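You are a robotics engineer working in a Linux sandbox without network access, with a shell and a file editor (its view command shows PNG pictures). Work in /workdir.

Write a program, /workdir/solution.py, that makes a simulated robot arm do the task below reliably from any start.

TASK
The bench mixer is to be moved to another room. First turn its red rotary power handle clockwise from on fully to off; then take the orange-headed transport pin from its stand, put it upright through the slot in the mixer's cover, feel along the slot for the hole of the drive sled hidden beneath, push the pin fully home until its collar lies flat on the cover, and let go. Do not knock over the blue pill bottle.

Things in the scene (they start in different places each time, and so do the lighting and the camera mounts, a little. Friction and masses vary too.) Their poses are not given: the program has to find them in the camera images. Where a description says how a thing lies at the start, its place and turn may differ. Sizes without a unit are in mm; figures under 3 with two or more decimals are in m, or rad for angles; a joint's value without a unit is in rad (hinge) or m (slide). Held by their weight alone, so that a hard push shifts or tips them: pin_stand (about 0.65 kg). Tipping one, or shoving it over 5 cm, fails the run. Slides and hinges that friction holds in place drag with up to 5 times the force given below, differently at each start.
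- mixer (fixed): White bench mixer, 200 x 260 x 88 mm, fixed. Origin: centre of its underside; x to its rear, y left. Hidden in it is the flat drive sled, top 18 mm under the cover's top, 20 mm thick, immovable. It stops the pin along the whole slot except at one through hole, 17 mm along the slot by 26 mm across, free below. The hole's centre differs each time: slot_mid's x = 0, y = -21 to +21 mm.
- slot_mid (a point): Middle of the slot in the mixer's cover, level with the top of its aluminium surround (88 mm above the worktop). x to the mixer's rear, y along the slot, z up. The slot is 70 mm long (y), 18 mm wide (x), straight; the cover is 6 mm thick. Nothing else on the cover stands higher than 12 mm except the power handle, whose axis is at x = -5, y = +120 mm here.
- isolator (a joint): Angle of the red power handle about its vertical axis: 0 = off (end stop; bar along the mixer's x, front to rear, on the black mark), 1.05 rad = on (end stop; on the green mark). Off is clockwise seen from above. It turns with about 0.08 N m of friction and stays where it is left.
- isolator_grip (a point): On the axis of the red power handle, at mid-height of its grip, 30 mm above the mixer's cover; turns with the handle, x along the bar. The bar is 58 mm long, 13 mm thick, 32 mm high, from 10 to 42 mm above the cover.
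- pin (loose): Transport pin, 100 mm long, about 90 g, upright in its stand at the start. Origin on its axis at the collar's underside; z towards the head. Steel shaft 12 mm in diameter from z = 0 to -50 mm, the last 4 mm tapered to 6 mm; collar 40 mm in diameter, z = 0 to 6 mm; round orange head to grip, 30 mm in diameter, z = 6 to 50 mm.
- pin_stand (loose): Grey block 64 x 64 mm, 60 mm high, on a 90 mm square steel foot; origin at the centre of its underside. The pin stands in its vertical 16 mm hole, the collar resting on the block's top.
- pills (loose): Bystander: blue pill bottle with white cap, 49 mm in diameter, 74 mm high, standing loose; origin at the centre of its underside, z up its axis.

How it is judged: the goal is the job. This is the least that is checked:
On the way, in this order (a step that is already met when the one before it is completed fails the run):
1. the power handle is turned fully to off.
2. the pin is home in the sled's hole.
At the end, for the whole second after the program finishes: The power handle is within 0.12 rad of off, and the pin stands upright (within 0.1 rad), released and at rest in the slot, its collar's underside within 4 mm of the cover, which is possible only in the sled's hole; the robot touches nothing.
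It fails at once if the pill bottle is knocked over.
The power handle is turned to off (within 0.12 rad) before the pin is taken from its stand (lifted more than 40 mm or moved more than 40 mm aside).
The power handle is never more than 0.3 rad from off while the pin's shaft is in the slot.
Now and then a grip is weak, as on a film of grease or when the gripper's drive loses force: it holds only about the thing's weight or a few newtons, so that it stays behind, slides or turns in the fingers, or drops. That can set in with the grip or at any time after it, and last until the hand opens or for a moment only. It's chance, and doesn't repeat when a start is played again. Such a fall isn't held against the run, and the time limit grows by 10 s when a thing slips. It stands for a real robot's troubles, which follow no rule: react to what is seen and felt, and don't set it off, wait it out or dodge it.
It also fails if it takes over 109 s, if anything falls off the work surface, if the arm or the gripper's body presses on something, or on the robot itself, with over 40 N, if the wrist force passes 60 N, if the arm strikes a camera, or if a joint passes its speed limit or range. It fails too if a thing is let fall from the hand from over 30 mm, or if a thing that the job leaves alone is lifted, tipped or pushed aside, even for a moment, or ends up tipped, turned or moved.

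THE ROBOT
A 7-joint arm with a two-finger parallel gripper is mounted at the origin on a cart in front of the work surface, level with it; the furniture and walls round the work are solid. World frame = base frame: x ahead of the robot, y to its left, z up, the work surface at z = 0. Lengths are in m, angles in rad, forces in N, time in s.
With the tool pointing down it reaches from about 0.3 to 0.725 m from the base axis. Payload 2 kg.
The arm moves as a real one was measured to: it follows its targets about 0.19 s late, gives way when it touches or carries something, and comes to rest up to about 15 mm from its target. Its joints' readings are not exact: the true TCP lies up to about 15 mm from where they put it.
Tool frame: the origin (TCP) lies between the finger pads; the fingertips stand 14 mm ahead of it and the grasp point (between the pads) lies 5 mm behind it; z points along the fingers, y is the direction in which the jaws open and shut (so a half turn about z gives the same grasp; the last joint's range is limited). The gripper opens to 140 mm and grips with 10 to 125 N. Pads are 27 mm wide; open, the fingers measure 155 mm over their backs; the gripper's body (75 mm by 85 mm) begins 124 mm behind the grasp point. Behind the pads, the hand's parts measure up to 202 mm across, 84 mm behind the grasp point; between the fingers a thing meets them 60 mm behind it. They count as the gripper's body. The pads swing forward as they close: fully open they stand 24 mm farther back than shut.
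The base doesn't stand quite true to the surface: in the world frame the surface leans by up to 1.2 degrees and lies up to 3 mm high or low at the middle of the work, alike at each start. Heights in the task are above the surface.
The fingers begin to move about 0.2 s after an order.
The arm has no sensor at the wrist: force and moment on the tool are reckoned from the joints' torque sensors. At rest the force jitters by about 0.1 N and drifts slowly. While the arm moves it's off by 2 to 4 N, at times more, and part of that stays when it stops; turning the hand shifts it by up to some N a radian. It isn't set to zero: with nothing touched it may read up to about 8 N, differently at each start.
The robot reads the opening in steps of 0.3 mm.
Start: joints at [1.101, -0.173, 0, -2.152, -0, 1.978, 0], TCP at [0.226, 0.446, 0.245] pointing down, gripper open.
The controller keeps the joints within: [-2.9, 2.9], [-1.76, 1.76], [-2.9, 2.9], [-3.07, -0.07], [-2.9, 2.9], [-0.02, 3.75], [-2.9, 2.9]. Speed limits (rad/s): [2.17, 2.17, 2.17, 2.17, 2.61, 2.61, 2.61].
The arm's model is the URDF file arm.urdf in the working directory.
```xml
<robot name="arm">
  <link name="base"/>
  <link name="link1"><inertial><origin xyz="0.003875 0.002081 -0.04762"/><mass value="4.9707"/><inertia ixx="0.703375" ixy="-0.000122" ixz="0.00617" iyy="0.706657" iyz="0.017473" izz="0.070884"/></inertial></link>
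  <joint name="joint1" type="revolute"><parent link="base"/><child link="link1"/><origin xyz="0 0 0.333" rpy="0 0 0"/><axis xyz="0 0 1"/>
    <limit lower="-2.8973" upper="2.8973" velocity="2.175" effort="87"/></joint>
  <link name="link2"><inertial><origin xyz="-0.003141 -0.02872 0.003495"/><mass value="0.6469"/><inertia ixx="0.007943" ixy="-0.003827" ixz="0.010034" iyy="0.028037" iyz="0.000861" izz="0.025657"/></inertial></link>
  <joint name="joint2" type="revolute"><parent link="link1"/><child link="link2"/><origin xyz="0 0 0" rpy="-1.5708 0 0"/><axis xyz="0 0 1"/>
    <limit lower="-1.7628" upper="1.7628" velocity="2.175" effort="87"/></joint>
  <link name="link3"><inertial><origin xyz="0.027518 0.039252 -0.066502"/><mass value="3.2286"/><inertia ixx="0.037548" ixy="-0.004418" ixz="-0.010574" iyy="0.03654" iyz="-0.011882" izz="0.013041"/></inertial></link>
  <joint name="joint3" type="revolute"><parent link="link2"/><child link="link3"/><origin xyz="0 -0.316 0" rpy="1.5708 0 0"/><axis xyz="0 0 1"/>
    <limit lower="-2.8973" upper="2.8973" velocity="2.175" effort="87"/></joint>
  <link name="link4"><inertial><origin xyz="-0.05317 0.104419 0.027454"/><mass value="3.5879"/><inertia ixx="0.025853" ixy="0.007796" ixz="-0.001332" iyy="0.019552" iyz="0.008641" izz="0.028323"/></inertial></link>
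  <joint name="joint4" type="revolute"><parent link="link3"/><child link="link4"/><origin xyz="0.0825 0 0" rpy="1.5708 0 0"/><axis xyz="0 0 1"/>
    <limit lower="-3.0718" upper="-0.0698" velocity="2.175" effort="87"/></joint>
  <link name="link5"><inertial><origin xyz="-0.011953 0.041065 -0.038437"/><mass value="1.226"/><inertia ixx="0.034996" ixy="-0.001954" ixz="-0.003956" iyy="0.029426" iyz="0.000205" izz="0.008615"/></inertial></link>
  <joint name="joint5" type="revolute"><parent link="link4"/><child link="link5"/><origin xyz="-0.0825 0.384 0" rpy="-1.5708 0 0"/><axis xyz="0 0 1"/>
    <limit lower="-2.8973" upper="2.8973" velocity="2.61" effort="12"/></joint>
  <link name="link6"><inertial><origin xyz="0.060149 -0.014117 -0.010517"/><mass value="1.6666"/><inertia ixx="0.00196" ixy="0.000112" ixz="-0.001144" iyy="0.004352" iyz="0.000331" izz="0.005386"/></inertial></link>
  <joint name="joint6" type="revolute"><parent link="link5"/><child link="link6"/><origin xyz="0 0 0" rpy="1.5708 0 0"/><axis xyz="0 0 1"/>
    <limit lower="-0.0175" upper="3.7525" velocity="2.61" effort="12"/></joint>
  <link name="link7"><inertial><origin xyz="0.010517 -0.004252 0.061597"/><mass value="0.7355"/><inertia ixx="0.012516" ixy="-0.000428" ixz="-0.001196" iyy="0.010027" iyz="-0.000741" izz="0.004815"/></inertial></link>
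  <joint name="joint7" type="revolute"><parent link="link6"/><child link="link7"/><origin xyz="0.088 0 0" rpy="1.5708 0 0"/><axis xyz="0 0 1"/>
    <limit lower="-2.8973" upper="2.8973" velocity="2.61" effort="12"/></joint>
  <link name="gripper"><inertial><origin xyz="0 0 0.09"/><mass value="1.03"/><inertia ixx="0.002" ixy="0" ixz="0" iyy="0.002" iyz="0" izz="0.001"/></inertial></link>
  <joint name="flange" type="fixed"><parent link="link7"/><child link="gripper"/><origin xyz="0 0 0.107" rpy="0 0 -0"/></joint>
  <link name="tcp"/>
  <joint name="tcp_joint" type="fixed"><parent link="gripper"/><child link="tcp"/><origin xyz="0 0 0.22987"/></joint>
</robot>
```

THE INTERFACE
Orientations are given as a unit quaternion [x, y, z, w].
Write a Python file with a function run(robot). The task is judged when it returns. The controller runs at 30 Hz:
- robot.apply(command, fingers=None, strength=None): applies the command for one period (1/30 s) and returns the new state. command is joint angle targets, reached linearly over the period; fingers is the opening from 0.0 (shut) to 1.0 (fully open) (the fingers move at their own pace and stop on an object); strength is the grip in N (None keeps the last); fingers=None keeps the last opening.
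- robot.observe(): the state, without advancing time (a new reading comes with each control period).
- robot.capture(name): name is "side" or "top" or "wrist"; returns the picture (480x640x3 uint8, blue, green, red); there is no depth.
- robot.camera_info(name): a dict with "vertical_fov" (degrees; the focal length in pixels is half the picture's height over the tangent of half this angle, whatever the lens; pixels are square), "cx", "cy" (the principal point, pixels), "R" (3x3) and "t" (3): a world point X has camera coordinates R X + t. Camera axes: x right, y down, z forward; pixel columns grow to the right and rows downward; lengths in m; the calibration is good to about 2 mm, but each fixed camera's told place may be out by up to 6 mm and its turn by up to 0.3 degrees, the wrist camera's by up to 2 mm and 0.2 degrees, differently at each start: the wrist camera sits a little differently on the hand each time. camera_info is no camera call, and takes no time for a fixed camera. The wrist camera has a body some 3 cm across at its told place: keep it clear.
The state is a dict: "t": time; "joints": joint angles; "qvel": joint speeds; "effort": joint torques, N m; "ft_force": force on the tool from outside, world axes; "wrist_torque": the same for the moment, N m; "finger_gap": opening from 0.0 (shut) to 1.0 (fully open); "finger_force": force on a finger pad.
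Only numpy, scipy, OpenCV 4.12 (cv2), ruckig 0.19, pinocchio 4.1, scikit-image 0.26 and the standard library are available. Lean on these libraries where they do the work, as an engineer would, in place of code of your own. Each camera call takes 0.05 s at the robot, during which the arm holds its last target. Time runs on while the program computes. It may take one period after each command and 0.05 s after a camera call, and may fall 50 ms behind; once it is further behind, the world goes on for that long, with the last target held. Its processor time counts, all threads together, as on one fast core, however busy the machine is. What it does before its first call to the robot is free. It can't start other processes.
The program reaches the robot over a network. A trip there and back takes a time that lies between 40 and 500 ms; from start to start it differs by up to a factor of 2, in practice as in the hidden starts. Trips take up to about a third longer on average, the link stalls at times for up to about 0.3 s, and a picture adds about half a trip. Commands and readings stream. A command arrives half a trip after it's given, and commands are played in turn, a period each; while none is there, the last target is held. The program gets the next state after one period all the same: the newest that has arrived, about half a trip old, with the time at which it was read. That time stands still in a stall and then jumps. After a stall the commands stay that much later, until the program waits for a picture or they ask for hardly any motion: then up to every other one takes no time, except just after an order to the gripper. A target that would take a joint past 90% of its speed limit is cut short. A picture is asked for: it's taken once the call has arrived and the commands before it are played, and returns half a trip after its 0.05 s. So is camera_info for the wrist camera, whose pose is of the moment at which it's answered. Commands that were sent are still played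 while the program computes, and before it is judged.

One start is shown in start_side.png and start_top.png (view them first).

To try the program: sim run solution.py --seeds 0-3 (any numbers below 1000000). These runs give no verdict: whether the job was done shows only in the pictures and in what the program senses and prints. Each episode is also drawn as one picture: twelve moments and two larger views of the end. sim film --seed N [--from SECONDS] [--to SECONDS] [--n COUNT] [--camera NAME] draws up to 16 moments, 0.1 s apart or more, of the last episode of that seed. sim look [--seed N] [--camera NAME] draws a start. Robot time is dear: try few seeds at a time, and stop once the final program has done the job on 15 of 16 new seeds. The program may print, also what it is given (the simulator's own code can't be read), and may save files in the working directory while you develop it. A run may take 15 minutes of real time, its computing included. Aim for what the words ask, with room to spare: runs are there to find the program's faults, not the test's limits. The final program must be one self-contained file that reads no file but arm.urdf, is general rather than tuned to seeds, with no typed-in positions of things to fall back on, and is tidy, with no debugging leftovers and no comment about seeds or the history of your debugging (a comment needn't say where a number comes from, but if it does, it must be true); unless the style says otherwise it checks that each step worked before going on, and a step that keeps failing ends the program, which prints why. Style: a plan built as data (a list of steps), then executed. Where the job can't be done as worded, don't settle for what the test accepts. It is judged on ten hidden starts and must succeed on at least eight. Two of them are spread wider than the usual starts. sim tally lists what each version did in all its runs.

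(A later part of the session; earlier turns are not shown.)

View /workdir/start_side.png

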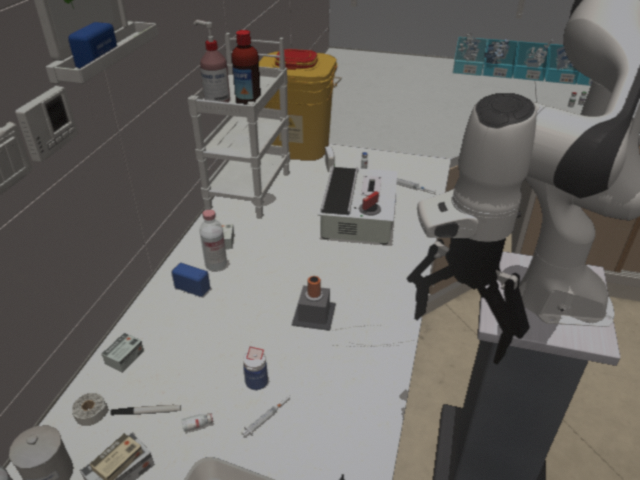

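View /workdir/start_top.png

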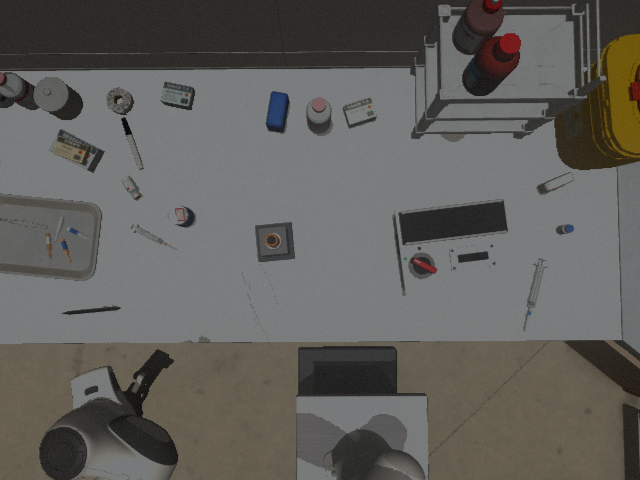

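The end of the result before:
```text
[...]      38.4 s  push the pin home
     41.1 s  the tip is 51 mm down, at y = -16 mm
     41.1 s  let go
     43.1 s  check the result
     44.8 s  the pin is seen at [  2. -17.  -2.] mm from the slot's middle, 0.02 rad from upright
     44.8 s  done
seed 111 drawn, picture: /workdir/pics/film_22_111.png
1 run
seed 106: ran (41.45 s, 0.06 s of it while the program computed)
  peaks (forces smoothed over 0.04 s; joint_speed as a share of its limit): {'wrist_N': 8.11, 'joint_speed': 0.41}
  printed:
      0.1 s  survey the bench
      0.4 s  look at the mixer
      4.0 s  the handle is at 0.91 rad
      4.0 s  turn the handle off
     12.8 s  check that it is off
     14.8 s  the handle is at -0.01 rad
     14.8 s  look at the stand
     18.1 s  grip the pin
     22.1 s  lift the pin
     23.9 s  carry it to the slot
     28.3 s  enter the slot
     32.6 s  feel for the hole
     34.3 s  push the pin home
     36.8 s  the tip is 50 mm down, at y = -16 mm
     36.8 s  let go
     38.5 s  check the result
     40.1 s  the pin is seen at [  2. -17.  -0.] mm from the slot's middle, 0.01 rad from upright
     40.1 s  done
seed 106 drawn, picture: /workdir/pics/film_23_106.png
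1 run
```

```bash
cd /workdir; md5sum solution.py; for r in 2000-2003 2004-2007 2008-2011; do sim run solution.py --seeds $r | grep -Ev "s  (survey|look at the mixer|turn the|check that|look at the stand|grip the pin|lift the|carry it|enter the|feel for|push the|let go|check the res)|printed"; done
```

```text
c22735ae9ea3e9df466d2b65f9756471  solution.py
seed 2000: ran (45.16 s, 0.1 s of it while the program computed)
  peaks (forces smoothed over 0.04 s; joint_speed as a share of its limit): {'wrist_N': 8.71, 'joint_speed': 0.46}
      4.3 s  the handle is at 0.98 rad
     15.3 s  the handle is at -0.01 rad
     40.2 s  the tip is 46 mm down, at y = -11 mm
     43.7 s  the pin is seen at [-0. -9.  9.] mm from the slot's middle, 0.04 rad from upright
     43.7 s  done
seed 2001: ran (46.65 s, 0.07 s of it while the program computed)
  peaks (forces smoothed over 0.04 s; joint_speed as a share of its limit): {'wrist_N': 13.61, 'joint_speed': 0.45}
      4.3 s  the handle is at 0.97 rad
     15.0 s  the handle is at -0.01 rad
     41.8 s  the tip is 50 mm down, at y = -8 mm
     45.2 s  the pin is seen at [ 1. -9. -2.] mm from the slot's middle, 0.01 rad from upright
     45.2 s  done
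seed 2002: ran (45.16 s, 0.09 s of it while the program computed)
  peaks (forces smoothed over 0.04 s; joint_speed as a share of its limit): {'wrist_N': 10.28, 'joint_speed': 0.43}
      4.2 s  the handle is at 0.94 rad
     15.4 s  the handle is at -0.02 rad
     39.9 s  the tip is 50 mm down, at y = -16 mm
     43.7 s  the pin is seen at [  3. -17.  -5.] mm from the slot's middle, 0.01 rad from upright
     43.7 s  done
seed 2003: ran (44.52 s, 0.06 s of it while the program computed)
  peaks (forces smoothed over 0.04 s; joint_speed as a share of its limit): {'wrist_N': 9.55, 'joint_speed': 0.48}
      3.9 s  the handle is at 1.05 rad
     15.6 s  the handle is at -0.02 rad
     39.6 s  the tip is 51 mm down, at y = -16 mm
     43.1 s  the pin is seen at [  2. -17.  -3.] mm from the slot's middle, 0.02 rad from upright
     43.1 s  done
seed 2000 drawn, picture: /workdir/pics/film_27_2000.png
seed 2001 drawn, picture: /workdir/pics/film_27_2001.png
seed 2002 drawn, picture: /workdir/pics/film_27_2002.png
seed 2003 drawn, picture: /workdir/pics/film_27_2003.png
4 run
seed 2004: ran (48.16 s, 0.06 s of it while the program computed)
  peaks (forces smoothed over 0.04 s; joint_speed as a share of its limit): {'wrist_N': 8.36, 'joint_speed': 0.47}
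      4.8 s  the handle is at 1.01 rad
     17.1 s  the handle is at -0.01 rad
     43.0 s  the tip is 51 mm down, at y = -19 mm
     46.7 s  the pin is seen at [  2. -22.  -6.] mm from the slot's middle, 0.01 rad from upright
     46.7 s  done
seed 2005: ran (48.84 s, 0.07 s of it while the program computed)
  peaks (forces smoothed over 0.04 s; joint_speed as a share of its limit): {'wrist_N': 8.35, 'joint_speed': 0.46}
      4.4 s  the handle is at 0.96 rad
     16.6 s  the handle is at -0.01 rad
     43.8 s  the tip is 50 mm down, at y = 3 mm
     47.3 s  the pin is seen at [ 1.  1. -5.] mm from the slot's middle, 0.01 rad from upright
     47.3 s  done
seed 2006: ran (46.96 s, 0.07 s of it while the program computed)
  peaks (forces smoothed over 0.04 s; joint_speed as a share of its limit): {'wrist_N': 12.08, 'joint_speed': 0.46}
      4.3 s  the handle is at 1.00 rad
     15.5 s  the handle is at -0.01 rad
     42.2 s  the tip is 50 mm down, at y = 19 mm
     45.6 s  the pin is seen at [ 2. 17. -4.] mm from the slot's middle, 0.01 rad from upright
     45.6 s  done
seed 2007: ran (44.82 s, 0.07 s of it while the program computed)
  peaks (forces smoothed over 0.04 s; joint_speed as a share of its limit): {'wrist_N': 8.17, 'joint_speed': 0.43}
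      3.9 s  the handle is at 0.96 rad
     14.7 s  the handle is at -0.01 rad
     40.0 s  the tip is 51 mm down, at y = 4 mm
     43.4 s  the pin is seen at [ 3.  2. -4.] mm from the slot's middle, 0.01 rad from upright
     43.4 s  done
seed 2004 drawn, picture: /workdir/pics/film_31_2004.png
seed 2005 drawn, picture: /workdir/pics/film_31_2005.png
seed 2006 drawn, picture: /workdir/pics/film_31_2006.png
seed 2007 drawn, picture: /workdir/pics/film_31_2007.png
4 run
seed 2008: ran (48.58 s, 0.05 s of it while the program computed)
  peaks (forces smoothed over 0.04 s; joint_speed as a share of its limit): {'wrist_N': 12.11, 'joint_speed': 0.44}
      4.4 s  the handle is at 0.98 rad
     15.4 s  the handle is at -0.01 rad
     43.6 s  the tip is 49 mm down, at y = 10 mm
     47.1 s  the pin is seen at [ 3.  9. -2.] mm from the slot's middle, 0.00 rad from upright
     47.1 s  done
seed 2009: ran (43.83 s, 0.08 s of it while the program computed)
  peaks (forces smoothed over 0.04 s; joint_speed as a share of its limit): {'wrist_N': 10.98, 'joint_speed': 0.45}
      3.8 s  the handle is at 0.97 rad
     15.1 s  the handle is at -0.01 rad
     38.9 s  the tip is 51 mm down, at y = -15 mm
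     42.3 s  the pin is seen at [  3. -16.  -3.] mm from the slot's middle, 0.01 rad from upright
     42.3 s  done
seed 2010: ran (45.41 s, 0.07 s of it while the program computed)
  peaks (forces smoothed over 0.04 s; joint_speed as a share of its limit): {'wrist_N': 11.02, 'joint_speed': 0.44}
      4.0 s  the handle is at 0.95 rad
     15.3 s  the handle is at -0.02 rad
     40.4 s  the tip is 50 mm down, at y = -1 mm
     43.9 s  the pin is seen at [ 4. -3. -2.] mm from the slot's middle, 0.02 rad from upright
     43.9 s  done
seed 2011: ran (46.35 s, 0.07 s of it while the program computed)
  peaks (forces smoothed over 0.04 s; joint_speed as a share of its limit): {'wrist_N': 8.14, 'joint_speed': 0.45}
      4.2 s  the handle is at 0.97 rad
     15.4 s  the handle is at -0.01 rad
     41.4 s  the tip is 51 mm down, at y = -6 mm
     44.9 s  the pin is seen at [ 3. -8. -2.] mm from the slot's middle, 0.02 rad from upright
     44.9 s  done
seed 2008 drawn, picture: /workdir/pics/film_35_2008.png
seed 2009 drawn, picture: /workdir/pics/film_35_2009.png
seed 2010 drawn, picture: /workdir/pics/film_35_2010.png
seed 2011 drawn, picture: /workdir/pics/film_35_2011.png
4 run
```

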